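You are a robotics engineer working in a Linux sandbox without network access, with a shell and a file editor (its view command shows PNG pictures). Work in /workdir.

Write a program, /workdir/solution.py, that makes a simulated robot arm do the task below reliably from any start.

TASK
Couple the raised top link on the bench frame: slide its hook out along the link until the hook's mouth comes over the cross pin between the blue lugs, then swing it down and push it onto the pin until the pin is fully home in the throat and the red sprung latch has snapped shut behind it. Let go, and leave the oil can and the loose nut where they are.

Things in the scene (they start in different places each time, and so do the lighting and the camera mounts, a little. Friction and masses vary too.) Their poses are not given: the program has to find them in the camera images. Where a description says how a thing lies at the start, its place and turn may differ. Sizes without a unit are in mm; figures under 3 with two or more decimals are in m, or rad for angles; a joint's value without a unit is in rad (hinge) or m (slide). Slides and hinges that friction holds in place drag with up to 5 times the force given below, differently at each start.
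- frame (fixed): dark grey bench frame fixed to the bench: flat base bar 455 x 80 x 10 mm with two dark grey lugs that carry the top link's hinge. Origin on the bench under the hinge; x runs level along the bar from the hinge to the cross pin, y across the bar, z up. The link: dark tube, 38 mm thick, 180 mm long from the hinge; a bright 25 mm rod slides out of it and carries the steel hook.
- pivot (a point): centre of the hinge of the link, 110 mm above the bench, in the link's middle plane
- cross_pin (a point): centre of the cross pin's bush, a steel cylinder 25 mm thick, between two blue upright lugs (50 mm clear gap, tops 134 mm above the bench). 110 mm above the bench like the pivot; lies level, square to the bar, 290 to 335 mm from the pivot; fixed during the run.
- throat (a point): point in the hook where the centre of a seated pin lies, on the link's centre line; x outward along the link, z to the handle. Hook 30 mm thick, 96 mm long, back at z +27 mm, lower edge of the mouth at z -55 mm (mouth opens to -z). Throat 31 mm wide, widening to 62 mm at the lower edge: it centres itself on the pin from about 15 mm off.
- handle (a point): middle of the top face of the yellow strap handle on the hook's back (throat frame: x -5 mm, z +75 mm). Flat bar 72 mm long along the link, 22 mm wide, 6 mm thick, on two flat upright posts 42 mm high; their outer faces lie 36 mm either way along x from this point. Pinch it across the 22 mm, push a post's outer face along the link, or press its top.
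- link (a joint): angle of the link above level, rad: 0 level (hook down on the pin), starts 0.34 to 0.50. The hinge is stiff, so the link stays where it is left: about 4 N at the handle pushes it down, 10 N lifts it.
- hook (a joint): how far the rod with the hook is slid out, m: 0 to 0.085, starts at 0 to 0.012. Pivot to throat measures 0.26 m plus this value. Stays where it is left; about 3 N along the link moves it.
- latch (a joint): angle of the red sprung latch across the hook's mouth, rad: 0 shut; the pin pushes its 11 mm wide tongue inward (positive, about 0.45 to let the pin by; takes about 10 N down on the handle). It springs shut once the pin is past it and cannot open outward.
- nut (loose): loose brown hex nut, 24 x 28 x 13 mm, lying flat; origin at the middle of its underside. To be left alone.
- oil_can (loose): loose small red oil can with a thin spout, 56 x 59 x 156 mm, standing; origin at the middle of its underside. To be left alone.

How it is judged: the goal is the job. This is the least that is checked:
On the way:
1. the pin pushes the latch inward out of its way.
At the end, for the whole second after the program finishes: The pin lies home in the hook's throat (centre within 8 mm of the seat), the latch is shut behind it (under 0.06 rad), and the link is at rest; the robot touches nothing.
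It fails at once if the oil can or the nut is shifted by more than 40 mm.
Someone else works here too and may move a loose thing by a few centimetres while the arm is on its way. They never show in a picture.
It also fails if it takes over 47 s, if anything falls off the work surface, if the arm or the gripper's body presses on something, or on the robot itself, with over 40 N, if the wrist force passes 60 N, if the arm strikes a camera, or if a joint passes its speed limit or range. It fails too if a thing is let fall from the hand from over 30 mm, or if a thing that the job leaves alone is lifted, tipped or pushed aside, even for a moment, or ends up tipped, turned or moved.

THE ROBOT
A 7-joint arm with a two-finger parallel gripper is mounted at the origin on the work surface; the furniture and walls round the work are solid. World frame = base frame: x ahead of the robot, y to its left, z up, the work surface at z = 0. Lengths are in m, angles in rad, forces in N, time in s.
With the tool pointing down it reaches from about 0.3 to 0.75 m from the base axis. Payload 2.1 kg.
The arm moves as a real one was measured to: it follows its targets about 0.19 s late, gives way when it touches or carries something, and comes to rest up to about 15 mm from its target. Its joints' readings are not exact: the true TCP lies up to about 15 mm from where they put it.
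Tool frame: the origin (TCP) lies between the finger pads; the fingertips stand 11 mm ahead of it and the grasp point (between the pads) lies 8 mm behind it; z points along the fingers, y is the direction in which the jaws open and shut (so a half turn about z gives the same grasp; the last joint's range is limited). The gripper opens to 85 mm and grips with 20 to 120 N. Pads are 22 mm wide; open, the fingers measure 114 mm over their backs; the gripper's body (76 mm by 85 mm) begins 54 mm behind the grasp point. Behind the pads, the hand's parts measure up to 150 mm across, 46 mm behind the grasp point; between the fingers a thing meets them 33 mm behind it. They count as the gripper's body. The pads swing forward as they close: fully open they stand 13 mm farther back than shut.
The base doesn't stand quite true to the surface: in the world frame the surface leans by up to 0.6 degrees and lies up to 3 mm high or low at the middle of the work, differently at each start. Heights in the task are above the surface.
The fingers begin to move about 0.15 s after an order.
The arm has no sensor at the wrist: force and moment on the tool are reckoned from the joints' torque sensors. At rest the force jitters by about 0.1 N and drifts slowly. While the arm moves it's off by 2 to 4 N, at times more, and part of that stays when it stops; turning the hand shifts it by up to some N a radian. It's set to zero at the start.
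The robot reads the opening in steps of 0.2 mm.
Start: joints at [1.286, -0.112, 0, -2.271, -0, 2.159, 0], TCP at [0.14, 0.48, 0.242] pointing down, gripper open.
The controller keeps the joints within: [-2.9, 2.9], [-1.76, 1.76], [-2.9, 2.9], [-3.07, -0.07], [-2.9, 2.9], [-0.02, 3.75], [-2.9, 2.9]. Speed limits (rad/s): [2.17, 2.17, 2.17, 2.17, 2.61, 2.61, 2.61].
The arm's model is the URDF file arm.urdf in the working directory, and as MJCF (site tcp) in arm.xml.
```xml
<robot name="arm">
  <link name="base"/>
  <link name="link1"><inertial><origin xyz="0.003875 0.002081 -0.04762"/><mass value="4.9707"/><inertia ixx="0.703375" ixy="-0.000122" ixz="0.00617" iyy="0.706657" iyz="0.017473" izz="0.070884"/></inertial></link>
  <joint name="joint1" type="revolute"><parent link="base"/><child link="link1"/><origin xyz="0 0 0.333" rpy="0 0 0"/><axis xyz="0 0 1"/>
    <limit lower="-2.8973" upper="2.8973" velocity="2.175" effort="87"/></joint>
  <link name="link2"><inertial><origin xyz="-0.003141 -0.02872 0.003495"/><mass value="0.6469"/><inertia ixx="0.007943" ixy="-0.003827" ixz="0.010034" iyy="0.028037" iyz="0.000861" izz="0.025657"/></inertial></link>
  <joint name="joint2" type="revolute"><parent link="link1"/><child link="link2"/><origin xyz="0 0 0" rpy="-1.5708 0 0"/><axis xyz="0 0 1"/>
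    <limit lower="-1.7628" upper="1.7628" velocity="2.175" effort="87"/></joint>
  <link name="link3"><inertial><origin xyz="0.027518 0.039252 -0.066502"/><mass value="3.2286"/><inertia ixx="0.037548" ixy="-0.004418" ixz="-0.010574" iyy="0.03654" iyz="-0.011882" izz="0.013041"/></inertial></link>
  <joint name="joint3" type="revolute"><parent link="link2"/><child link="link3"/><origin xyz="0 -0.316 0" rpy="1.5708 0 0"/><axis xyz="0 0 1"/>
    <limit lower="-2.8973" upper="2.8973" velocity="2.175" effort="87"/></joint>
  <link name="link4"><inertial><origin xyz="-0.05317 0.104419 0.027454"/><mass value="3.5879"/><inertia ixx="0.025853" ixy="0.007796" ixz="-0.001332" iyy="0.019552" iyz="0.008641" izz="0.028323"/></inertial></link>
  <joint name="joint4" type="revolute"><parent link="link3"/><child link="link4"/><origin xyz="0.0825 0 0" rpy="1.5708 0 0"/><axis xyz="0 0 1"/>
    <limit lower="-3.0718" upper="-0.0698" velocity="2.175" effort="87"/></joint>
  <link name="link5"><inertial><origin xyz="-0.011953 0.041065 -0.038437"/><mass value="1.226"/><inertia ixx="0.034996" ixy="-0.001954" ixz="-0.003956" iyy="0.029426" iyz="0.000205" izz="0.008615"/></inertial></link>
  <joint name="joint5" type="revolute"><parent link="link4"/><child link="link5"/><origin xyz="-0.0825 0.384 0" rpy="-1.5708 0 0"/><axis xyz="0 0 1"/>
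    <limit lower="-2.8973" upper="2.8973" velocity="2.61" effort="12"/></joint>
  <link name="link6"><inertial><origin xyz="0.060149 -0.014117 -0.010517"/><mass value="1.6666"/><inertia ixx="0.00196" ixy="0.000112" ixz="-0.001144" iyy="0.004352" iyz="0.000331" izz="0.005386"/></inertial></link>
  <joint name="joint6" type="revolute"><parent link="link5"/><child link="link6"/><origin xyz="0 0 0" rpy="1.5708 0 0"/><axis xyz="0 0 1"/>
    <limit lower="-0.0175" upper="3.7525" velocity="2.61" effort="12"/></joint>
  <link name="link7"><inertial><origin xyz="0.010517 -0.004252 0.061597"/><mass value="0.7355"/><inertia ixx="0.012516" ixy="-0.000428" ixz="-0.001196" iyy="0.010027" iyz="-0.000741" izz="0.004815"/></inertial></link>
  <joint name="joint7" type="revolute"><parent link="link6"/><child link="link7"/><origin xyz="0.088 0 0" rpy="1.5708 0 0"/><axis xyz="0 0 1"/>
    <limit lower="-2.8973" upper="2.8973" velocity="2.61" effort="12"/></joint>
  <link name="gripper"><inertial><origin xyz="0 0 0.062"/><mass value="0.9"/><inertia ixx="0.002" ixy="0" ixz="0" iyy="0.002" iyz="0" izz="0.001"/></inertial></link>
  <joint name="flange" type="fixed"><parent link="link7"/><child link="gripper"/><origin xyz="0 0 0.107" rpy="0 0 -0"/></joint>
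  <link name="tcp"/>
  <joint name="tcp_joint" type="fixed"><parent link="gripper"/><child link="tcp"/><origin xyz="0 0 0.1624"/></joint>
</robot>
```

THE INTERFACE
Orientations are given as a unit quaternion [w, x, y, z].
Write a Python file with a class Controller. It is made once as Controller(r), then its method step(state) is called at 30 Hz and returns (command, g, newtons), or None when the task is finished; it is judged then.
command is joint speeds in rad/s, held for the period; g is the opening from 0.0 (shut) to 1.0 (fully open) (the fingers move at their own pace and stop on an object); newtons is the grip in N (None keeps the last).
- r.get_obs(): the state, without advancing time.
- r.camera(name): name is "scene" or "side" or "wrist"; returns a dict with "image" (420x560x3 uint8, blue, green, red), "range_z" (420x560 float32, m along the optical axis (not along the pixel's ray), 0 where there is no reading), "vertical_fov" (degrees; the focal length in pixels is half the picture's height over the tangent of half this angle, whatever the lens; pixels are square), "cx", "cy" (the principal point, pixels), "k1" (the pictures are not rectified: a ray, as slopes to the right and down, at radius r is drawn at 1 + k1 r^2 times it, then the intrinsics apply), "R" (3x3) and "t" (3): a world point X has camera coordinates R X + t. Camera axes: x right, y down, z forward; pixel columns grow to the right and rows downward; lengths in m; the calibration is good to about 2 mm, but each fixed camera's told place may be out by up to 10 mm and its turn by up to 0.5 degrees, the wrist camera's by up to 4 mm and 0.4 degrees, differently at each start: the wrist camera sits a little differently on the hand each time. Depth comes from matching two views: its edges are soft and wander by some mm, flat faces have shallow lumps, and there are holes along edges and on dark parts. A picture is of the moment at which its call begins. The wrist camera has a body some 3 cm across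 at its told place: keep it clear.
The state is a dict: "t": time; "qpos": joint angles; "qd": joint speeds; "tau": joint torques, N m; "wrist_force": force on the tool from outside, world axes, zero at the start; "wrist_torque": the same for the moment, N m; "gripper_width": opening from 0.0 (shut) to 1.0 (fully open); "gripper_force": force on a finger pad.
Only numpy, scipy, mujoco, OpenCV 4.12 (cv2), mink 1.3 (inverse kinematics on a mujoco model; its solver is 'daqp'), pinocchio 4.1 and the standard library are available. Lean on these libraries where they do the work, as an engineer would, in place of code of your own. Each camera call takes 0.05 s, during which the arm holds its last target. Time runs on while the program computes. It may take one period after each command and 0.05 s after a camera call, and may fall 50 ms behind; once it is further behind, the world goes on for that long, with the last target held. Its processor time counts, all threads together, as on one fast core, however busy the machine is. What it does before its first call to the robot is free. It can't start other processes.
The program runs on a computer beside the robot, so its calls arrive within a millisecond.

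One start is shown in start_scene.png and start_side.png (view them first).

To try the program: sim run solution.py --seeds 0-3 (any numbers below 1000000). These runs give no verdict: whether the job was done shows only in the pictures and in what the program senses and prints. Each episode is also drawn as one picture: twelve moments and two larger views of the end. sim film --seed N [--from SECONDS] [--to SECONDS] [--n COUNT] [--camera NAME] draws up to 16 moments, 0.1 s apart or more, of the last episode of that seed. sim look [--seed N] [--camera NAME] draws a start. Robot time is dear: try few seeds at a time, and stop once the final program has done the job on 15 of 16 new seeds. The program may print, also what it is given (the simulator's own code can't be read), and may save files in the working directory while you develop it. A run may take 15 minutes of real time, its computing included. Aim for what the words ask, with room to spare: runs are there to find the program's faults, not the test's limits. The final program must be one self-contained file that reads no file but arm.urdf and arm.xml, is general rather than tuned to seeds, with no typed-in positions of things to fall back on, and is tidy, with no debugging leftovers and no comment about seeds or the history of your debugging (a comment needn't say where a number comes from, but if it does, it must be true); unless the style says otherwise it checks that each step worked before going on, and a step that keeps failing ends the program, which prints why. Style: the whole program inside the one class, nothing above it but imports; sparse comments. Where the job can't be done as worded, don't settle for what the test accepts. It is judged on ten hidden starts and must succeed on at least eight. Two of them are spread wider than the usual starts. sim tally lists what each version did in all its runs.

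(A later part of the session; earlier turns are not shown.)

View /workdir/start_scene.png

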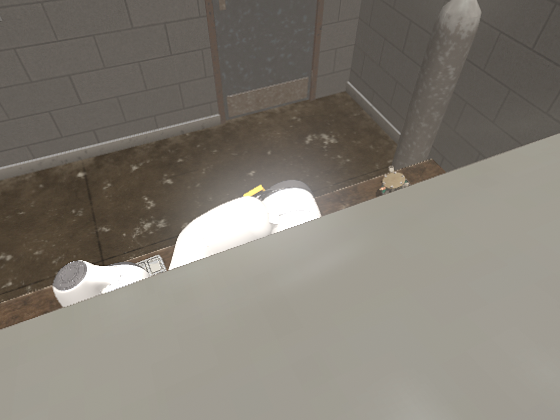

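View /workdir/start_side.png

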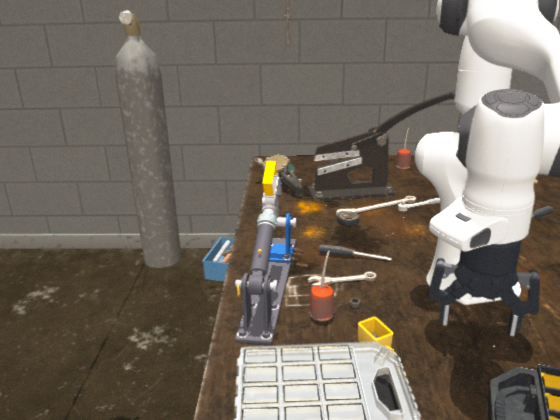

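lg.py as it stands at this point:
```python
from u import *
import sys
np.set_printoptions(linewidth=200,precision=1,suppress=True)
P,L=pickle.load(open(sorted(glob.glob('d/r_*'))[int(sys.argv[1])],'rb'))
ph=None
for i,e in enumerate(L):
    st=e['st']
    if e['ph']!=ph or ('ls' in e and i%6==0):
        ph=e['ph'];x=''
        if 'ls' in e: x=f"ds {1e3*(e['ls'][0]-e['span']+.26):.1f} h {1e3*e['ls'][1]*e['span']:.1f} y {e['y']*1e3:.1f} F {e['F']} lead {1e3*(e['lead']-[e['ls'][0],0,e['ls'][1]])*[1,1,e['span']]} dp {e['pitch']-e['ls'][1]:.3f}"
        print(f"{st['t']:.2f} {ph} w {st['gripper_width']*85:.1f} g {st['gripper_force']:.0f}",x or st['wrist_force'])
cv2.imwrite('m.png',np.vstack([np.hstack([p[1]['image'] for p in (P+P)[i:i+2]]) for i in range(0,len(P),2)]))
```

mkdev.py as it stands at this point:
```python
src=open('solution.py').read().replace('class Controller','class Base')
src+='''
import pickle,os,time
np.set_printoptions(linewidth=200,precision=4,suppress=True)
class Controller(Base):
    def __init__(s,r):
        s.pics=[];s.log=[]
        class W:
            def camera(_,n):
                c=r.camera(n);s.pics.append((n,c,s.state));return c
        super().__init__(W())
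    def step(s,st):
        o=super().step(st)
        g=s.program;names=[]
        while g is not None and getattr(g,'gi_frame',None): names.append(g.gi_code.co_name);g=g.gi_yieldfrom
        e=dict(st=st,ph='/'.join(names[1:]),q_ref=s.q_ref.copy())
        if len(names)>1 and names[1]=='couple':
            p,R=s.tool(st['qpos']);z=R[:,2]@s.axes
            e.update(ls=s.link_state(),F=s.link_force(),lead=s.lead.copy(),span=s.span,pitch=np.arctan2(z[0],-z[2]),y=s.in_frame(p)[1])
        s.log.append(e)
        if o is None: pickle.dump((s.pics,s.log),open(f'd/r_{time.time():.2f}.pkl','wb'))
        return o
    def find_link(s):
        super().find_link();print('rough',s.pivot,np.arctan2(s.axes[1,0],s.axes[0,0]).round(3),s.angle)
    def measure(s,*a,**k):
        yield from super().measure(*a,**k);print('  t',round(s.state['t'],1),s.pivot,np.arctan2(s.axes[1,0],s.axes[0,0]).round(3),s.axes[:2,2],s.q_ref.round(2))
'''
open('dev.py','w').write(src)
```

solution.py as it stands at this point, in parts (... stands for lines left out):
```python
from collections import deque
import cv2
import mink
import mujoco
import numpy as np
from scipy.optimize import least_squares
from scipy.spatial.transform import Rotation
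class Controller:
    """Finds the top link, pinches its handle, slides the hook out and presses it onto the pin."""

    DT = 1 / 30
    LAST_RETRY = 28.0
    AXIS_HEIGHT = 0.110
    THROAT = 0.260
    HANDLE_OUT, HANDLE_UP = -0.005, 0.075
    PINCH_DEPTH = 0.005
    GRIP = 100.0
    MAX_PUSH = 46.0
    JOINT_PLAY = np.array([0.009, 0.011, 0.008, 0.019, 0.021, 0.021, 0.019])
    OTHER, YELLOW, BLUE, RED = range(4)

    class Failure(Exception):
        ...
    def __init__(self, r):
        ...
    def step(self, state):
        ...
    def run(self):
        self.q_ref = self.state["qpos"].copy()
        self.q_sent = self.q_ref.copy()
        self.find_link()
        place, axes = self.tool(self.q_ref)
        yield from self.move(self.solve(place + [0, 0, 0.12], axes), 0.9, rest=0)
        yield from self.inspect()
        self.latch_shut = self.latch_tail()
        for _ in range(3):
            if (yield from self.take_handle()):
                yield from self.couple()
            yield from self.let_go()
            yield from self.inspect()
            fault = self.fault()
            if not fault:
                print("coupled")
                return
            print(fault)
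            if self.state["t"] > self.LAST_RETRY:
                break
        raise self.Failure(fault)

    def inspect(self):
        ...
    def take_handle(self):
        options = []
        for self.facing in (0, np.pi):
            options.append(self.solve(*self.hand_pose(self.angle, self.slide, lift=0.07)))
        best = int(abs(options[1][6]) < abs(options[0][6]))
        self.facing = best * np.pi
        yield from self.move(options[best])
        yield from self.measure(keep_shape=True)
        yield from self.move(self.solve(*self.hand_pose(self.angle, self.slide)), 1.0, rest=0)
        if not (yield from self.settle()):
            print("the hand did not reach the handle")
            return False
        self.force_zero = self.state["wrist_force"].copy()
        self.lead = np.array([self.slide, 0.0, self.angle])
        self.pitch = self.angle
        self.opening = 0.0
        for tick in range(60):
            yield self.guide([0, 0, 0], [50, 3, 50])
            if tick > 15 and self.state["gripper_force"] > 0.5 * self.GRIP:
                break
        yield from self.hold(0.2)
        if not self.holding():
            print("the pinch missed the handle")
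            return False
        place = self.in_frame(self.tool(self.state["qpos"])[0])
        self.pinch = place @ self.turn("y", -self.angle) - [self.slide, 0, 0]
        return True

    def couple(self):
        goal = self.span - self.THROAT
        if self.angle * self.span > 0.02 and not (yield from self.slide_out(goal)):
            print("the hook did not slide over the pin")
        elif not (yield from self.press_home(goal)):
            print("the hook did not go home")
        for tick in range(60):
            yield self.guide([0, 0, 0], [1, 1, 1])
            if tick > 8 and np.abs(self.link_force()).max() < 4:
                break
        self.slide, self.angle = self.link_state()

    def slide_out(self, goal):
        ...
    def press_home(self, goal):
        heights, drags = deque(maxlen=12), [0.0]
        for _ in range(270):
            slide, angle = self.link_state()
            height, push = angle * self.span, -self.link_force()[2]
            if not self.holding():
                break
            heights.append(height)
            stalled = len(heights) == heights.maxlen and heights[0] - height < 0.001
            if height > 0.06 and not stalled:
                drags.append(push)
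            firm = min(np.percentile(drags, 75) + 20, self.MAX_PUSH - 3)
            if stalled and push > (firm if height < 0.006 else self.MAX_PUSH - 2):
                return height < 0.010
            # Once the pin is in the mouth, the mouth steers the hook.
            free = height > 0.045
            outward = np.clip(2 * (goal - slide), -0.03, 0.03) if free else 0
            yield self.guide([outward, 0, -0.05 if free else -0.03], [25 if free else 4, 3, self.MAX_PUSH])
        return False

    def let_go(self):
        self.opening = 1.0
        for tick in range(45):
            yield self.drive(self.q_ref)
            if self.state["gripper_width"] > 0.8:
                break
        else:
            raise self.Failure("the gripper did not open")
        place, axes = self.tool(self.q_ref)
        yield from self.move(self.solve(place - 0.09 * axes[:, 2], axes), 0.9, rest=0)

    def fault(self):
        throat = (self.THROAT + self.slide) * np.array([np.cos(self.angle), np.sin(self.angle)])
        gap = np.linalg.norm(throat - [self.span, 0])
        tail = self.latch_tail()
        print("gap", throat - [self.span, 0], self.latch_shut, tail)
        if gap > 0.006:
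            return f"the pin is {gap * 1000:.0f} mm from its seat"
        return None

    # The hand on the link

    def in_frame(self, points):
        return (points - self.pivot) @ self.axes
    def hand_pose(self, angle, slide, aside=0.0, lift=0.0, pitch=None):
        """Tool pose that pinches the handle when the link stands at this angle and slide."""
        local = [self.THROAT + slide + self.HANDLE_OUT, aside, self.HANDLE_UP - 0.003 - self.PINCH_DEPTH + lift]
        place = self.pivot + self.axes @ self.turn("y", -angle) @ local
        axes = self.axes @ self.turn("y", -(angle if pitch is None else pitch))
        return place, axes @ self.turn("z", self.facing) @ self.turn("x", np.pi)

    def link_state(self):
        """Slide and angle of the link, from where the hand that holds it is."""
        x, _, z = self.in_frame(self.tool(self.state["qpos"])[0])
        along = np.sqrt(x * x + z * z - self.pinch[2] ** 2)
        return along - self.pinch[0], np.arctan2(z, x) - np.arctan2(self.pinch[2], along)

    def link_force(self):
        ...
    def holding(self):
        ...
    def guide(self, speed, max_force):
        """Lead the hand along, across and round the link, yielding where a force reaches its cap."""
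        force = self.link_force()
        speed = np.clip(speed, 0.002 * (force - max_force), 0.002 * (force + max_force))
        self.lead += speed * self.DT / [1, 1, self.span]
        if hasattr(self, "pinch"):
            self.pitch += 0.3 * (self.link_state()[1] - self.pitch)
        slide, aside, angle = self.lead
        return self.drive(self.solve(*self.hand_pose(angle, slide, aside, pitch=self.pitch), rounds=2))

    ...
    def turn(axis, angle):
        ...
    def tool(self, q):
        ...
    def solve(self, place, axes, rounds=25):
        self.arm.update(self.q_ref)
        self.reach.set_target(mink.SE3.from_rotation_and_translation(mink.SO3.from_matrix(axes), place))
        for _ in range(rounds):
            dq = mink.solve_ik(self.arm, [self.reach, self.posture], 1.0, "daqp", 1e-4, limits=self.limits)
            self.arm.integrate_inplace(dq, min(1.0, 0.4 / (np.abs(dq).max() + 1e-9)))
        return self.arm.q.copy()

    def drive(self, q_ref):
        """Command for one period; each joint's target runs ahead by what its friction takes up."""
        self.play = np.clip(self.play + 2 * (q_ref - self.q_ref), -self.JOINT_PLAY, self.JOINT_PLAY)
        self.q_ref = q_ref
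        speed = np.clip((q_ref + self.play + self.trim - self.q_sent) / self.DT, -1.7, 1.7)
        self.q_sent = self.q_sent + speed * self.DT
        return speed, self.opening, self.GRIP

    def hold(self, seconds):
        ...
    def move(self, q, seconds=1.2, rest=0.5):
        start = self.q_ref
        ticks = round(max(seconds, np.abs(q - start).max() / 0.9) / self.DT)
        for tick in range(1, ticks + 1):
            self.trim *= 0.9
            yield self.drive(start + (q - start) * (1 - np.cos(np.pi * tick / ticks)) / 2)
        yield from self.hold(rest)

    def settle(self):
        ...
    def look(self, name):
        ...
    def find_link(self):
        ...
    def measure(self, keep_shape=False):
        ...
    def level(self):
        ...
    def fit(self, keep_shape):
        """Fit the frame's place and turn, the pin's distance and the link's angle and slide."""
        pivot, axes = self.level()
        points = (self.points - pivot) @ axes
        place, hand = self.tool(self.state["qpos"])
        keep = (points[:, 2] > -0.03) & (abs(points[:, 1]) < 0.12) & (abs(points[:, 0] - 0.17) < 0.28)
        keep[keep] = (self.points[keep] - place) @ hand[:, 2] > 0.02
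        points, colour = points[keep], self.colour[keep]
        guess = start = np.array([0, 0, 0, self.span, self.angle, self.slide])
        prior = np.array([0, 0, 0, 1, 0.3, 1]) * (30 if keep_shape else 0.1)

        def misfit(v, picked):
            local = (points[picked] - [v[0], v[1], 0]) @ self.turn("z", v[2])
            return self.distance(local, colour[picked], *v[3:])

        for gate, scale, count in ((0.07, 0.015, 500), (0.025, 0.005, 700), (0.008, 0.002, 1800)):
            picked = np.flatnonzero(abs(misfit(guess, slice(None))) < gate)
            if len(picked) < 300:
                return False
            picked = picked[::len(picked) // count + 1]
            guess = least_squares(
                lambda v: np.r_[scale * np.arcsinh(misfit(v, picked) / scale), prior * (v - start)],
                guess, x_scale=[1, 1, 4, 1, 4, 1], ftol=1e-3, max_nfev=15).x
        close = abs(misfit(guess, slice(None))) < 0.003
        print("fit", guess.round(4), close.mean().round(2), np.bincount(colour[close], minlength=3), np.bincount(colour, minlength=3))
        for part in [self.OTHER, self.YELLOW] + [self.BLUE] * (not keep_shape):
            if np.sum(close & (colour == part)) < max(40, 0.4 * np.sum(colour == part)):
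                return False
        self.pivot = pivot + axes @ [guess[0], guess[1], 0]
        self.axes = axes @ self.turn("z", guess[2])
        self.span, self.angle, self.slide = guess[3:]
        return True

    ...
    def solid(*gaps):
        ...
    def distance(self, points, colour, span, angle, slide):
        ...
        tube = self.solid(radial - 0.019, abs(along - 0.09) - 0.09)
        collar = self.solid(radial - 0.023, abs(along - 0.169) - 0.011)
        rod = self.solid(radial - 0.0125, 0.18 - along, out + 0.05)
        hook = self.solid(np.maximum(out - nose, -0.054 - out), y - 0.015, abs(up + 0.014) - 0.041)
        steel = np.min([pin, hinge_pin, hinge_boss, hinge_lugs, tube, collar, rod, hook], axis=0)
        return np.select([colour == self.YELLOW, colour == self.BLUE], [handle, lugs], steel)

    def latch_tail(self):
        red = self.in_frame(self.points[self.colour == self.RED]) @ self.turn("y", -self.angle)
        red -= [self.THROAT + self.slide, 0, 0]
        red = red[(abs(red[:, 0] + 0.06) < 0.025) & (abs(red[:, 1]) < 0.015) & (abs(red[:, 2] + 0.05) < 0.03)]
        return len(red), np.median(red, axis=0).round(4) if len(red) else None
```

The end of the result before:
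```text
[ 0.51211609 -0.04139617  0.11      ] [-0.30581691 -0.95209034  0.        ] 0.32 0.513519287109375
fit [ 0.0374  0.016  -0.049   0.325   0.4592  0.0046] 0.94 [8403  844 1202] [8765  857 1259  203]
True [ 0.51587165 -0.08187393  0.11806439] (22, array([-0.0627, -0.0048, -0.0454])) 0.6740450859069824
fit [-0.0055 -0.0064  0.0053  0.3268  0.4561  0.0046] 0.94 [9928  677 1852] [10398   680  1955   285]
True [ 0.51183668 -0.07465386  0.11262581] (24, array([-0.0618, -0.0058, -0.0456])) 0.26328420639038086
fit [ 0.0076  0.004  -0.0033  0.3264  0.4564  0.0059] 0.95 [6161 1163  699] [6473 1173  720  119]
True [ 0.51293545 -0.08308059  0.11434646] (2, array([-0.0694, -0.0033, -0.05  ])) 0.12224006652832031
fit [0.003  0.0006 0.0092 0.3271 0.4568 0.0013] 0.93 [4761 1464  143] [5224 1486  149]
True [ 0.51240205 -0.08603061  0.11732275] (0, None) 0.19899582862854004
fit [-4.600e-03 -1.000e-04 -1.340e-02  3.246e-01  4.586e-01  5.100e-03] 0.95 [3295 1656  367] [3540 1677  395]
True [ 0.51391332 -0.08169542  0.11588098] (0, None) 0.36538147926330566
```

```bash
cd /workdir; python mkdev.py; sim run dev.py --seeds 0; python lg.py -1
```

```text
seed 0: ran (26.57 s, 0.67 s of it while the program computed)
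  peaks (forces smoothed over 0.04 s; joint_speed as a share of its limit): {'wrist_N': 42.52, 'joint_speed': 0.65}
  printed:
    rough [ 0.5121 -0.0414  0.11  ] -1.882 0.32
    fit [ 0.0369  0.0142 -0.0464  0.3262  0.4564  0.0051] 0.94 [8379  954  987    2] [8783  969 1007  176]
      t 3.8 [ 0.5144 -0.0808  0.117 ] -1.928 [0.0041 0.0332] [-0.61 -0.89 -0.   -2.72  0.22  2.34 -0.41]
    fit [-0.0065  0.0032  0.0073  0.3262  0.4565  0.0052] 0.98 [3411 2589  307] [3533 2589  327]
      t 5.7 [ 0.5196 -0.0758  0.1192] -1.921 [-0.0121  0.0221] [-0.25 -0.15  0.   -2.06 -0.5   1.83 -1.31]
    the hook did not go home
    fit [ 0.0067 -0.0038 -0.0075  0.3273 -0.0011  0.0671] 0.93 [7197  898  661] [7769  914  692]
      t 25.1 [ 0.5138 -0.0808  0.1162] -1.928 [0.006 0.033] [-0.65 -0.87  0.   -2.69  0.21  2.36 -0.41]
    gap [-0.0002 -0.0004] (19, array([-0.0647, -0.0061, -0.0436])) (56, array([-0.0614, -0.0017, -0.0449]))
    coupled
seed 0 drawn, picture: /workdir/pics/film_4_0.png
1 run
0.00 move w 84.9 g 0 [0. 0. 0.]
1.19 inspect/move w 84.9 g 0 [-0.1  1.8 -1. ]
3.29 inspect/move/hold w 84.9 g 0 [ 1.4 -4.4  0.6]
3.79 take_handle/move w 84.9 g 0 [ 1.6 -3.8  0.2]
5.21 take_handle/move/hold w 84.9 g 0 [-1.2  0.2 -2.1]
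5.71 take_handle/move w 84.9 g 0 [-0.4 -1.  -4. ]
6.89 take_handle/settle/hold w 84.9 g 0 [-1.   1.2 -0.4]
7.19 take_handle/settle w 84.9 g 0 [-1.1  1.1 -1.7]
7.92 take_handle w 84.9 g 0 [ 0.2 -0.4 -4.8]
8.53 take_handle/hold w 20.4 g 51 [-4.8  1.1 -4.9]
8.72 couple/slide_out w 19.2 g 102 ds -60.9 h 148.9 y -0.8 F [ 1.4 -1.8 -0.4] lead [1.7 0.  0. ] dp -0.001
8.89 couple/slide_out w 19.2 g 102 ds -60.9 h 148.9 y -0.7 F [ 0.3 -2.  -0.8] lead [ 9.9  0.  -0. ] dp -0.001
9.09 couple/slide_out w 19.2 g 102 ds -60.5 h 149.1 y -0.6 F [-5.4 -3.5 -4.8] lead [19.5 -0.  -0.2] dp -0.001
9.29 couple/slide_out w 19.2 g 102 ds -59.1 h 149.2 y -0.5 F [-9.9 -2.9 -6.5] lead [28.1 -0.4 -0.5] dp -0.002
9.49 couple/slide_out w 19.2 g 101 ds -49.7 h 149.0 y -0.6 F [-12.   -3.5  -9.4] lead [28.2 -0.9 -0.4] dp -0.001
9.69 couple/slide_out w 19.2 g 101 ds -37.5 h 148.8 y -0.8 F [ -9.8  -4.3 -10.9] lead [25.8 -1.6 -0.1] dp 0.000
9.89 couple/slide_out w 19.2 g 101 ds -27.3 h 148.6 y -1.0 F [-8.5 -5.3 -8.8] lead [25.4 -2.2  0.1] dp -0.001
10.09 couple/slide_out w 19.2 g 101 ds -18.0 h 148.8 y -1.3 F [-12.2  -4.6  -7.6] lead [25.8 -3.  -0. ] dp -0.004
10.29 couple/slide_out w 19.2 g 101 ds -8.5 h 149.2 y -1.5 F [-11.   -3.3  -9.6] lead [23.2 -3.1 -0.4] dp -0.006
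10.46 couple/press_home w 19.2 g 101 ds -1.9 h 149.4 y -1.6 F [-12.7  -3.9  -9.7] lead [18.9 -3.5 -2.4] dp -0.006
10.49 couple/press_home w 19.2 g 101 ds -0.9 h 149.4 y -1.6 F [-12.2  -4.5  -9.2] lead [18.  -3.6 -4.1] dp -0.006
10.69 couple/press_home w 19.2 g 102 ds 1.4 h 149.1 y -1.9 F [-10.2  -2.2  -0.5] lead [ 15.4  -3.9 -13.8] dp -0.004
10.89 couple/press_home w 19.2 g 103 ds 1.1 h 145.5 y -2.3 F [-6.6 -0.8  5. ] lead [ 15.2  -3.9 -20.2] dp 0.005
11.09 couple/press_home w 19.2 g 103 ds 0.8 h 134.9 y -2.5 F [-4.6 -2.   4.3] lead [ 15.   -3.9 -19.6] dp 0.031
11.29 couple/press_home w 19.2 g 103 ds 0.7 h 125.6 y -2.8 F [-3.6 -2.7  4.4] lead [ 14.9  -3.9 -20.3] dp 0.027
11.49 couple/press_home w 19.2 g 103 ds 0.5 h 115.7 y -3.2 F [-5.  -2.2  4.9] lead [ 14.8  -3.9 -20.4] dp 0.027
11.69 couple/press_home w 19.2 g 103 ds 0.4 h 105.5 y -3.5 F [-3.9 -0.8  6.2] lead [ 14.7  -3.9 -20.2] dp 0.030
11.89 couple/press_home w 19.2 g 103 ds 0.3 h 95.6 y -3.8 F [-4.8  0.1  6. ] lead [ 14.7  -3.9 -20.3] dp 0.031
12.09 couple/press_home w 19.2 g 103 ds 0.2 h 85.5 y -4.1 F [-4.6 -1.9  6.9] lead [ 14.7  -3.9 -20.2] dp 0.031
12.29 couple/press_home w 19.2 g 103 ds 0.1 h 75.5 y -4.4 F [-5.5 -3.2  6.4] lead [ 14.7  -4.  -20.2] dp 0.032
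12.49 couple/press_home w 19.2 g 103 ds 0.1 h 65.4 y -4.7 F [-5.6  0.1  7.3] lead [ 14.7  -4.1 -20.1] dp 0.033
12.69 couple/press_home w 19.2 g 103 ds 0.0 h 55.5 y -5.0 F [-5.3 -3.2  6.4] lead [ 14.7  -4.2 -20.2] dp 0.033
12.89 couple/press_home w 19.2 g 103 ds 0.0 h 45.9 y -5.3 F [-4.1 -2.7  6.5] lead [ 14.8  -4.2 -20.6] dp 0.032
13.09 couple/press_home w 19.2 g 103 ds 0.0 h 39.3 y -5.5 F [-6.8 -3.7  9.9] lead [ 14.3  -4.3 -20.1] dp 0.024
13.29 couple/press_home w 19.2 g 103 ds 0.0 h 36.7 y -5.7 F [-3.7 -3.5  8.8] lead [ 13.7  -4.6 -23.4] dp 0.011
13.49 couple/press_home w 19.2 g 103 ds -0.1 h 31.0 y -5.9 F [-5.5 -5.6 10.2] lead [ 13.3  -5.6 -23.7] dp 0.017
13.69 couple/press_home w 19.2 g 103 ds -0.1 h 23.7 y -6.1 F [-5.  -2.2 10.2] lead [ 13.   -5.8 -22.4] dp 0.025
13.89 couple/press_home w 19.2 g 103 ds -0.1 h 17.4 y -6.2 F [-7.1 -4.6 10.6] lead [ 12.3  -6.  -22.1] dp 0.025
14.09 couple/press_home w 19.2 g 103 ds -0.2 h 11.9 y -6.5 F [-4.4 -3.6  8.2] lead [ 11.9  -6.5 -22.6] dp 0.023
14.29 couple/press_home w 19.2 g 103 ds -0.2 h 4.3 y -6.6 F [-4.1 -3.1  5.2] lead [ 11.7  -6.7 -21. ] dp 0.029
14.49 couple/press_home w 19.2 g 103 ds -0.0 h -2.9 y -6.5 F [-5.3 -5.4  6.7] lead [ 11.5  -7.1 -19.8] dp 0.030
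14.69 couple/press_home w 19.2 g 103 ds 0.0 h -3.5 y -6.6 F [-7.9 -8.5 10. ] lead [ 10.3  -9.6 -25.2] dp 0.013
14.89 couple/press_home w 19.2 g 104 ds -0.1 h -3.9 y -6.9 F [-6.9 -6.1 18.5] lead [  9.2 -11.4 -30.8] dp 0.006
15.09 couple/press_home w 19.2 g 105 ds -0.2 h -4.0 y -7.1 F [-6.4 -5.5 22.3] lead [  8.2 -12.4 -36.7] dp 0.005
15.29 couple/press_home w 19.2 g 105 ds -0.3 h -4.1 y -7.2 F [-5.9 -5.1 25.1] lead [  7.5 -13.3 -42.6] dp 0.004
15.49 couple/press_home w 19.2 g 106 ds -0.3 h -4.2 y -7.2 F [-6.4 -7.4 30.2] lead [  6.6 -14.6 -48.5] dp 0.004
15.69 couple/press_home w 19.2 g 106 ds -0.3 h -4.3 y -7.2 F [-7.8 -7.1 33.9] lead [  5.5 -16.4 -53.8] dp 0.005
15.89 couple/press_home w 19.2 g 106 ds -0.4 h -4.4 y -7.3 F [-8.2 -8.3 36.4] lead [  3.9 -18.2 -58. ] dp 0.007
16.09 couple/press_home w 19.2 g 107 ds -0.5 h -4.5 y -7.4 F [-9.2 -7.9 38.4] lead [  2.1 -20.3 -61.3] dp 0.009
16.29 couple/press_home w 19.2 g 107 ds -0.6 h -4.5 y -7.4 F [-7.3 -7.8 40. ] lead [  0.6 -22.1 -64. ] dp 0.012
16.49 couple/press_home w 19.2 g 107 ds -0.7 h -4.5 y -7.4 F [-6.8 -6.6 39.7] lead [ -0.3 -24.  -66.3] dp 0.014
16.69 couple/press_home w 19.2 g 107 ds -0.8 h -4.5 y -7.5 F [-6.4 -7.  40.6] lead [ -1.3 -25.4 -68.5] dp 0.016
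16.89 couple/press_home w 19.2 g 107 ds -0.9 h -4.6 y -7.5 F [-5.5 -5.4 41.5] lead [ -2.  -26.7 -70.6] dp 0.018
17.09 couple/press_home w 19.2 g 107 ds -1.0 h -4.6 y -7.5 F [-5.2 -5.2 43.8] lead [ -2.3 -27.6 -72. ] dp 0.019
17.29 couple/press_home w 19.2 g 107 ds -1.0 h -4.6 y -7.5 F [-4.5 -4.7 43.3] lead [ -2.6 -28.4 -73. ] dp 0.020
17.49 couple/press_home w 19.2 g 107 ds -1.0 h -4.6 y -7.6 F [-3.1 -4.4 43.5] lead [ -2.6 -29.1 -74. ] dp 0.021
17.69 couple/press_home w 19.2 g 107 ds -1.0 h -4.7 y -7.6 F [-3.3 -5.  43.5] lead [ -2.6 -29.8 -75. ] dp 0.022
17.89 couple/press_home w 19.2 g 107 ds -1.0 h -4.7 y -7.6 F [-4.4 -5.  44. ] lead [ -2.7 -30.7 -75.8] dp 0.023
18.09 couple/press_home w 19.2 g 107 ds -1.0 h -4.7 y -7.7 F [-4.9 -3.9 45.3] lead [ -2.9 -31.2 -76.2] dp 0.023
18.29 couple/press_home w 19.2 g 106 ds -1.1 h -4.7 y -7.7 F [-4.6 -3.5 44.6] lead [ -3.2 -31.5 -76.7] dp 0.024
18.49 couple/press_home w 19.2 g 106 ds -1.1 h -4.7 y -7.7 F [-4.1 -3.2 45.5] lead [ -3.2 -31.7 -77.1] dp 0.024
18.69 couple/press_home w 19.2 g 106 ds -1.1 h -4.7 y -7.7 F [-4.1 -3.4 45.7] lead [ -3.2 -31.8 -77.2] dp 0.025
18.89 couple/press_home w 19.2 g 106 ds -1.1 h -4.7 y -7.7 F [-4.1 -3.  45.7] lead [ -3.3 -31.9 -77.4] dp 0.025
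19.09 couple/press_home w 19.2 g 106 ds -1.1 h -4.7 y -7.7 F [-3.8 -2.7 45.7] lead [ -3.3 -31.9 -77.5] dp 0.025
19.29 couple/press_home w 19.2 g 107 ds -1.1 h -4.7 y -7.7 F [-4.  -2.9 45.8] lead [ -3.3 -31.9 -77.6] dp 0.025
19.46 couple w 19.2 g 107 ds -1.1 h -4.7 y -7.7 F [-4.  -2.9 46. ] lead [ -3.5 -32.1 -74.6] dp 0.025
19.49 couple w 19.2 g 107 ds -1.1 h -4.7 y -7.7 F [-4.  -2.8 46. ] lead [ -3.7 -32.2 -71.6] dp 0.025
19.69 couple w 19.2 g 105 ds -1.1 h -4.4 y -7.7 F [-1.6  2.  34.1] lead [ -4.4 -32.2 -56.9] dp 0.024
19.89 couple w 19.2 g 104 ds -1.1 h -4.2 y -7.7 F [ 0.5  4.  24.3] lead [ -4.5 -31.3 -46.2] dp 0.023
20.09 couple w 19.2 g 102 ds -1.0 h -3.8 y -7.6 F [ 2.   5.1 13.3] lead [ -4.3 -29.7 -39.9] dp 0.022
20.29 couple w 19.2 g 102 ds -1.0 h -3.7 y -7.5 F [3.7 4.  9.1] lead [ -3.6 -28.4 -36.2] dp 0.020
20.49 couple w 19.2 g 102 ds -0.9 h -3.7 y -7.5 F [4.1 4.9 7. ] lead [ -2.3 -27.1 -33.4] dp 0.018
20.69 couple w 19.2 g 102 ds -0.9 h -3.6 y -7.4 F [3.1 4.8 6. ] lead [ -1.4 -25.4 -31.3] dp 0.016
20.89 couple w 19.2 g 102 ds -0.8 h -3.6 y -7.4 F [3.3 3.2 5.9] lead [ -0.6 -24.3 -29.1] dp 0.015
21.09 couple w 19.2 g 102 ds -0.7 h -3.6 y -7.4 F [3.  2.9 4.7] lead [  0.1 -23.5 -27.6] dp 0.013
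21.29 couple w 19.2 g 102 ds -0.7 h -3.5 y -7.3 F [2.1 2.2 4.2] lead [  0.7 -22.9 -26.1] dp 0.012
21.43 let_go w 19.2 g 102 [ 1.7 -2.6 -0.7]
21.93 let_go/move w 69.1 g 0 [-0.   1.7 -0.8]
22.82 inspect/move w 84.9 g 0 [-0.6  2.  -0.9]
24.59 inspect/move/hold w 84.9 g 0 [ 2.3 -3.2  1.7]
25.09  w 84.9 g 0 [ 2.5 -5.3  0.7]
```

View /workdir/pics/film_4_0.png

View /workdir/m.png

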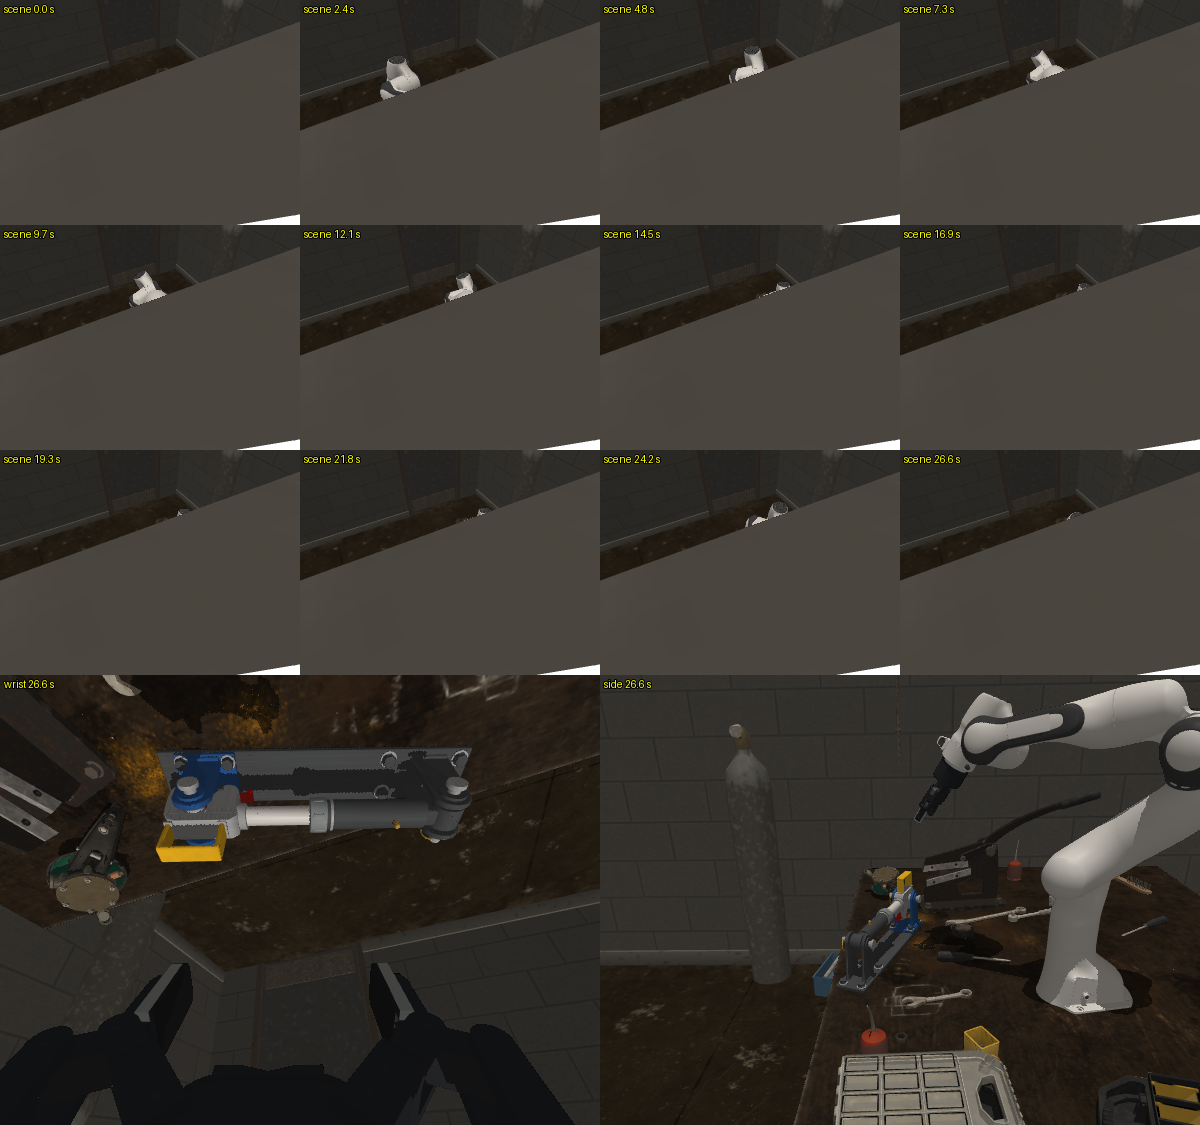

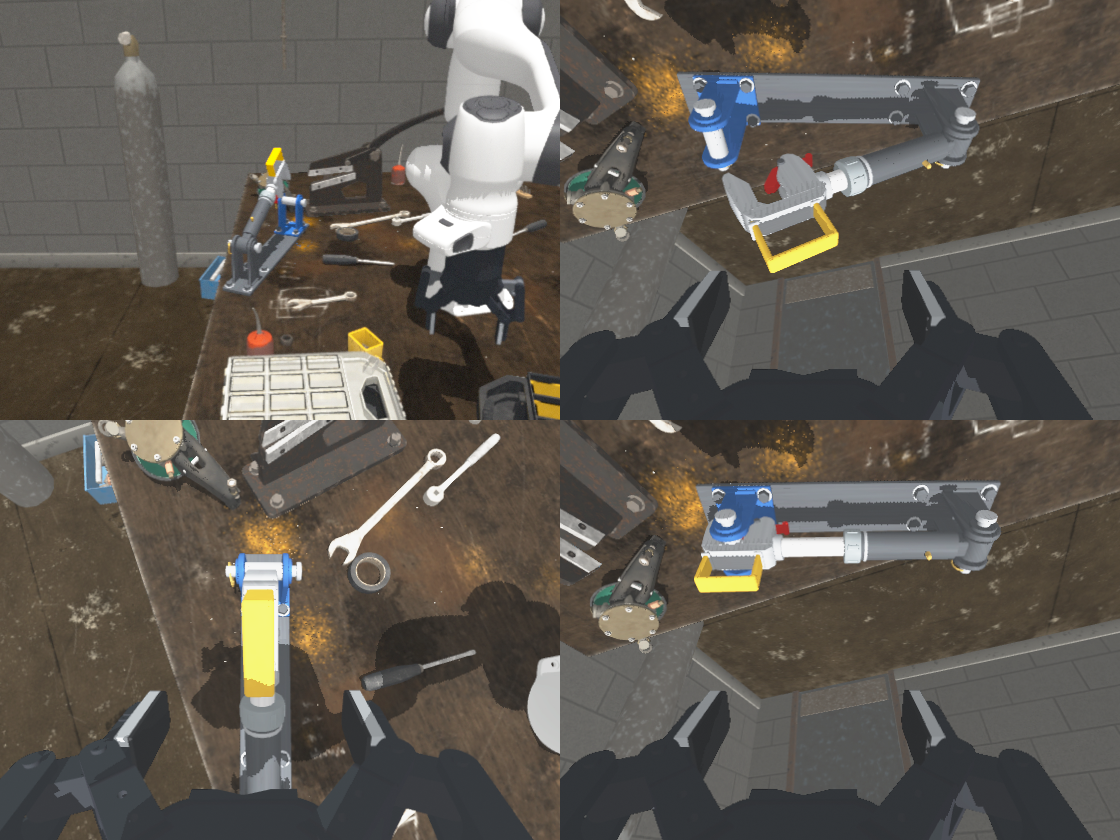

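```bash
cd /workdir; python - <<'E'
s=open('solution.py').read()
def rep(a,b):
    global s
    assert s.count(a)==1,a
    s=s.replace(a,b)
rep("angle * self.span, -self.link_force()[2]","angle * self.span, self.link_force()[2]")
rep("    PINCH_DEPTH","    LATCH_TAIL = np.array([-0.062, 0.0, -0.045])  # shut, from the throat\n    PINCH_DEPTH")
rep("        self.latch_shut = self.latch_tail()\n","")
rep("self.move(self.solve(place + [0, 0, 0.12], axes), 0.9, rest=0)","self.move(self.plan(place + [0, 0, 0.12], axes), 0.9, rest=0)")
rep("self.move(self.solve(*self.hand_pose(self.angle, self.slide)), 1.0, rest=0)","self.move(self.plan(*self.hand_pose(self.angle, self.slide)), 1.0, rest=0)")
rep("self.move(self.solve(place - 0.09 * axes[:, 2], axes), 0.9, rest=0)","self.move(self.plan(place - 0.09 * axes[:, 2], axes), 0.9, rest=0)")
rep("""        best = int(abs(options[1][6]) < abs(options[0][6]))
        self.facing = best * np.pi
        yield from self.move(options[best])
""","""        self.facing = np.pi * (abs(options[1][6]) < abs(options[0][6]))
        yield from self.move(self.plan(*self.hand_pose(self.angle, self.slide, lift=0.07)))
""")
rep("""        self.pitch = self.angle
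        self.opening = 0.0
""","""        self.pitch = self.angle
        self.note_pinch()
        self.opening = 0.0
""")
rep("""        place = self.in_frame(self.tool(self.state["qpos"])[0])
        self.pinch = place @ self.turn("y", -self.angle) - [self.slide, 0, 0]
        return True
""","""        self.note_pinch()
        return True
""")
rep('''    def link_state(self):''','''    def note_pinch(self):
        place = self.in_frame(self.tool(self.state["qpos"])[0])
        self.pinch = place @ self.turn("y", -self.angle) - [self.slide, 0, 0]

    def link_state(self):''')
rep("""        if hasattr(self, "pinch"):
            self.pitch +=""","""        self.pitch +=""")
rep("""        if self.angle * self.span > 0.02 and not (yield from self.slide_out(goal)):
""","""        lined_up = abs(goal - self.slide) < 0.006 or self.angle * self.span < 0.02
        if not lined_up and not (yield from self.slide_out(goal)):
""")
rep("""        tail = self.latch_tail()
        print("gap", throat - [self.span, 0], self.latch_shut, tail)
        if gap > 0.006:
            return f"the pin is {gap * 1000:.0f} mm from its seat"
""","""        if gap > 0.006:
            return f"the pin is {gap * 1000:.0f} mm from its seat"
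        drop = self.latch_drop()
        if drop is None:
            return "the latch cannot be seen"
        if drop > 0.005:
            return "the latch has not shut"
""")
s=s[:s.index("    def latch_tail")]+'''    def latch_drop(self):
        """How far the latch's tail, which dips as the latch opens, hangs below its shut place."""
        red = self.in_frame(self.points[self.colour == self.RED]) @ self.turn("y", -self.angle)
        red -= self.LATCH_TAIL + [self.THROAT + self.slide, 0, 0]
        red = red[np.all(abs(red) < [0.025, 0.015, 0.030], axis=1)]
        return -np.median(red[:, 2]) if len(red) >= 4 else None
'''
rep('''    def drive(self''','''    def plan(self, place, axes):
        q = self.solve(place, axes)
        if np.linalg.norm(self.tool(q)[0] - place) > 0.005:
            raise self.Failure(f"the point {place.round(3)} is out of reach")
        return q

    def drive(self''')
rep("""        start = self.q_ref
""","""        start, force = self.q_ref, self.state["wrist_force"]
""")
rep("""            self.trim *= 0.9
""","""            if np.linalg.norm(self.state["wrist_force"] - force) > 28:
                raise self.Failure("the hand ran into something")
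            self.trim *= 0.9
""")
rep("""        print("fit", guess.round(4), close.mean().round(2), np.bincount(colour[close], minlength=3), np.bincount(colour, minlength=3))
""","")
open('solution.py','w').write(s)
m=open('mkdev.py').read()
m=m.replace("s.q_ref.round(2))","s.q_ref.round(2),'shape',np.array([s.span,s.angle,s.slide]),'latch',s.latch_drop(),'gap',1e3*np.array([.26+s.slide-s.span,s.angle*s.span]).round(4))")
m+='''open('dev2.py','w').write(src+"""
    first=True
    def press_home(s,goal):
        f,s.first=s.first,False
        g=super().press_home(goal)
        if not f: return (yield from g)
        for o in g:
            if s.link_state()[1]*s.span<.016: return False
            yield o
""")
'''
open('mkdev.py','w').write(m)
E
python mkdev.py; sim run dev2.py --seeds 1; python lg.py -1 | awk 'NR%2==0'; cp m.png m1.png; sim run dev.py --seeds 2-4
```

View /workdir/m1.png

```text
seed 1: ran (21.97 s, 1.38 s of it while the program computed)
  peaks (forces smoothed over 0.04 s; joint_speed as a share of its limit): {'wrist_N': 24.35, 'joint_speed': 0.65}
  printed:
    rough [ 0.4644 -0.0282  0.11  ] -1.702 0.32
      t 4.7 [ 0.4568 -0.0636  0.1108] -1.652 [0.0128 0.037 ] [-0.73 -0.87 -0.   -2.68  0.39  2.24 -0.78] shape [0.3045 0.4042 0.0037] latch -0.0013527980749622123 gap [-40.8 123.1]
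      t 8.0 [ 0.4576 -0.0587  0.116 ] -1.646 [0.0055 0.0271] [-0.3  -0.26  0.   -2.22 -0.48  2.01  1.55] shape [0.3045 0.4043 0.0037] latch None gap [-40.8 123.1]
    the hook did not go home
      t 20.5 [ 0.4565 -0.0634  0.1097] -1.655 [0.016  0.0365] [-0.79 -0.77 -0.   -2.59  0.42  2.22 -0.91] shape [ 0.2979 -0.002   0.0401] latch 1.791827336629359e-05 gap [ 2.2 -0.6]
    coupled
seed 1 drawn, picture: /workdir/pics/film_5_1.png
1 run
1.97 inspect/move w 84.9 g 0 [0.9 3.6 0.5]
4.70 take_handle/move w 84.9 g 0 [-4.5  0.9 -1.9]
7.99 take_handle/move w 84.9 g 0 [-1.6  4.9  0.6]
9.44 take_handle/settle w 84.9 g 0 [-3.4  6.8 -0. ]
10.81 take_handle/hold w 18.9 g 103 [-4.5  2.6 -3.9]
11.04 couple/slide_out w 18.9 g 103 ds -40.8 h 123.1 y 4.0 F [-0.6 -3.3 -1. ] lead [ 3.3 -0.4  0. ] dp 0.020
11.44 couple/slide_out w 18.9 g 103 ds -40.0 h 123.2 y 3.8 F [-9.5 -2.5 -7.9] lead [22.6 -0.4 -0.1] dp -0.011
11.84 couple/slide_out w 18.9 g 103 ds -33.7 h 123.0 y 3.6 F [-11.6  -4.3  -6.8] lead [33.8 -0.9  0.1] dp -0.025
12.24 couple/slide_out w 18.9 g 103 ds -16.3 h 122.5 y 3.1 F [-15.5  -4.5  -4.9] lead [33.  -1.3  0.9] dp -0.024
12.64 couple/press_home w 18.9 g 103 ds -1.8 h 122.2 y 2.6 F [-15.6  -4.1  -4.2] lead [27.8 -2.   0.1] dp -0.025
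13.04 couple/press_home w 18.9 g 103 ds 1.9 h 118.2 y 2.2 F [-12.  -2.   1.] lead [ 23.2  -2.5 -15.9] dp -0.013
13.44 couple/press_home w 18.9 g 103 ds 1.4 h 97.8 y 2.0 F [-13.9  -2.4   1.6] lead [ 22.4  -2.7 -15.5] dp 0.021
13.84 couple/press_home w 18.9 g 103 ds 2.2 h 83.4 y 1.8 F [-14.2  -5.4   0.2] lead [ 20.3  -3.2 -21.1] dp 0.016
14.24 couple/press_home w 18.9 g 103 ds 2.1 h 64.9 y 1.4 F [-12.7  -3.6   1.8] lead [ 18.6  -4.1 -22.6] dp 0.028
14.64 couple/press_home w 18.9 g 104 ds 1.9 h 46.0 y 1.1 F [-12.   -4.8   4.4] lead [ 17.2  -5.4 -23.7] dp 0.032
15.04 couple/press_home w 18.9 g 104 ds 1.7 h 38.6 y 0.5 F [-8.9 -4.1  7.6] lead [ 10.8  -7.5 -28.3] dp 0.015
15.44 couple/press_home w 18.9 g 105 ds 1.5 h 30.7 y 0.5 F [-10.7  -5.9  15.2] lead [  6.9  -9.1 -32.4] dp 0.020
15.84 couple/press_home w 18.9 g 106 ds 1.2 h 30.2 y 0.1 F [-8.1 -5.2 21.9] lead [  3.3 -11.2 -43.9] dp 0.014
16.24 couple w 18.9 g 104 ds -2.8 h 12.9 y 0.1 F [-3.6  1.1  8.2] lead [  5.3 -12.1 -38.1] dp 0.065
16.57 let_go w 18.9 g 103 [ 0.7  8.1 -0.8]
17.98 inspect/move w 84.9 g 0 [-4.   5.1 -0.7]
20.54  w 84.9 g 0 [-2.1  0.3 -2. ]
seed 2: ran (21.57 s, 1.17 s of it while the program computed)
  peaks (forces smoothed over 0.04 s; joint_speed as a share of its limit): {'wrist_N': 24.16, 'joint_speed': 0.65}
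  printed:
    rough [ 0.5269 -0.0005  0.11  ] -1.822 0.32
      t 4.4 [ 0.5175 -0.0477  0.1146] -1.812 [-0.0036  0.0221] [-0.5  -0.87 -0.   -2.71  0.18  2.37 -0.34] shape [ 0.3167  0.3495 -0.0005] latch -0.0009735149271165172 gap [-57.1 110.7]
      t 6.4 [ 0.5182 -0.0448  0.1121] -1.81 [-0.0077  0.0209] [-0.29 -0.14  0.   -2.1  -0.4   1.96 -1.47] shape [ 0.3167  0.3501 -0.0003] latch None gap [-56.9 110.9]
      t 20.2 [ 0.5159 -0.0477  0.1127] -1.814 [0.0005 0.0224] [-0.61 -0.82  0.   -2.67  0.26  2.37 -0.51] shape [ 0.3169 -0.0008  0.0542] latch -0.00031111925181099426 gap [-2.7 -0.2]
    coupled
seed 3: ran (23.37 s, 0.94 s of it while the program computed)
  peaks (forces smoothed over 0.04 s; joint_speed as a share of its limit): {'wrist_N': 25.38, 'joint_speed': 0.65}
  printed:
    rough [ 0.4798 -0.0477  0.11  ] -1.522 0.32
      t 4.4 [ 0.4754 -0.0844  0.1104] -1.508 [-0.0042  0.0337] [-0.75 -0.58 -0.   -2.48  0.5   2.23 -1.05] shape [0.2939 0.3634 0.0049] latch -0.0005232459729456428 gap [-29.  106.8]
      t 7.7 [ 0.4797 -0.081   0.1161] -1.496 [-0.0114  0.0252] [-0.37 -0.14  0.   -2.13 -0.42  2.12  1.34] shape [0.2939 0.3634 0.0049] latch None gap [-29.  106.8]
      t 22.0 [ 0.4747 -0.0844  0.1096] -1.51 [-0.0059  0.0337] [-0.8  -0.52 -0.   -2.41  0.52  2.21 -1.13] shape [ 0.2952 -0.0043  0.0334] latch -0.0011564841850586552 gap [-1.8 -1.3]
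    coupled
seed 4: ran (20.75 s, 0.78 s of it while the program computed)
  peaks (forces smoothed over 0.04 s; joint_speed as a share of its limit): {'wrist_N': 24.52, 'joint_speed': 0.64}
  printed:
    rough [ 0.4963 -0.0467  0.11  ] -1.762 0.32
      t 4.2 [ 0.4969 -0.0649  0.1062] -1.788 [0.0104 0.0389] [-0.69 -0.8  -0.   -2.65  0.35  2.32 -0.68] shape [0.319  0.3725 0.0107] latch 0.00032222955274083254 gap [-48.3 118.8]
      t 6.1 [ 0.5014 -0.0632  0.1114] -1.788 [-0.0018  0.0282] [-0.32 -0.17  0.   -2.13 -0.45  1.97 -1.5 ] shape [0.319  0.3728 0.0107] latch None gap [-48.2 118.9]
      t 19.4 [ 0.4974 -0.0655  0.1068] -1.789 [0.0092 0.039 ] [-0.68 -0.81  0.   -2.65  0.31  2.34 -0.63] shape [0.3177 0.0018 0.0557] latch -0.0011901614377764907 gap [-2.1  0.6]
    coupled
seed 2 drawn, picture: /workdir/pics/film_8_2.png
seed 3 drawn, picture: /workdir/pics/film_8_3.png
seed 4 drawn, picture: /workdir/pics/film_8_4.png
3 run
```

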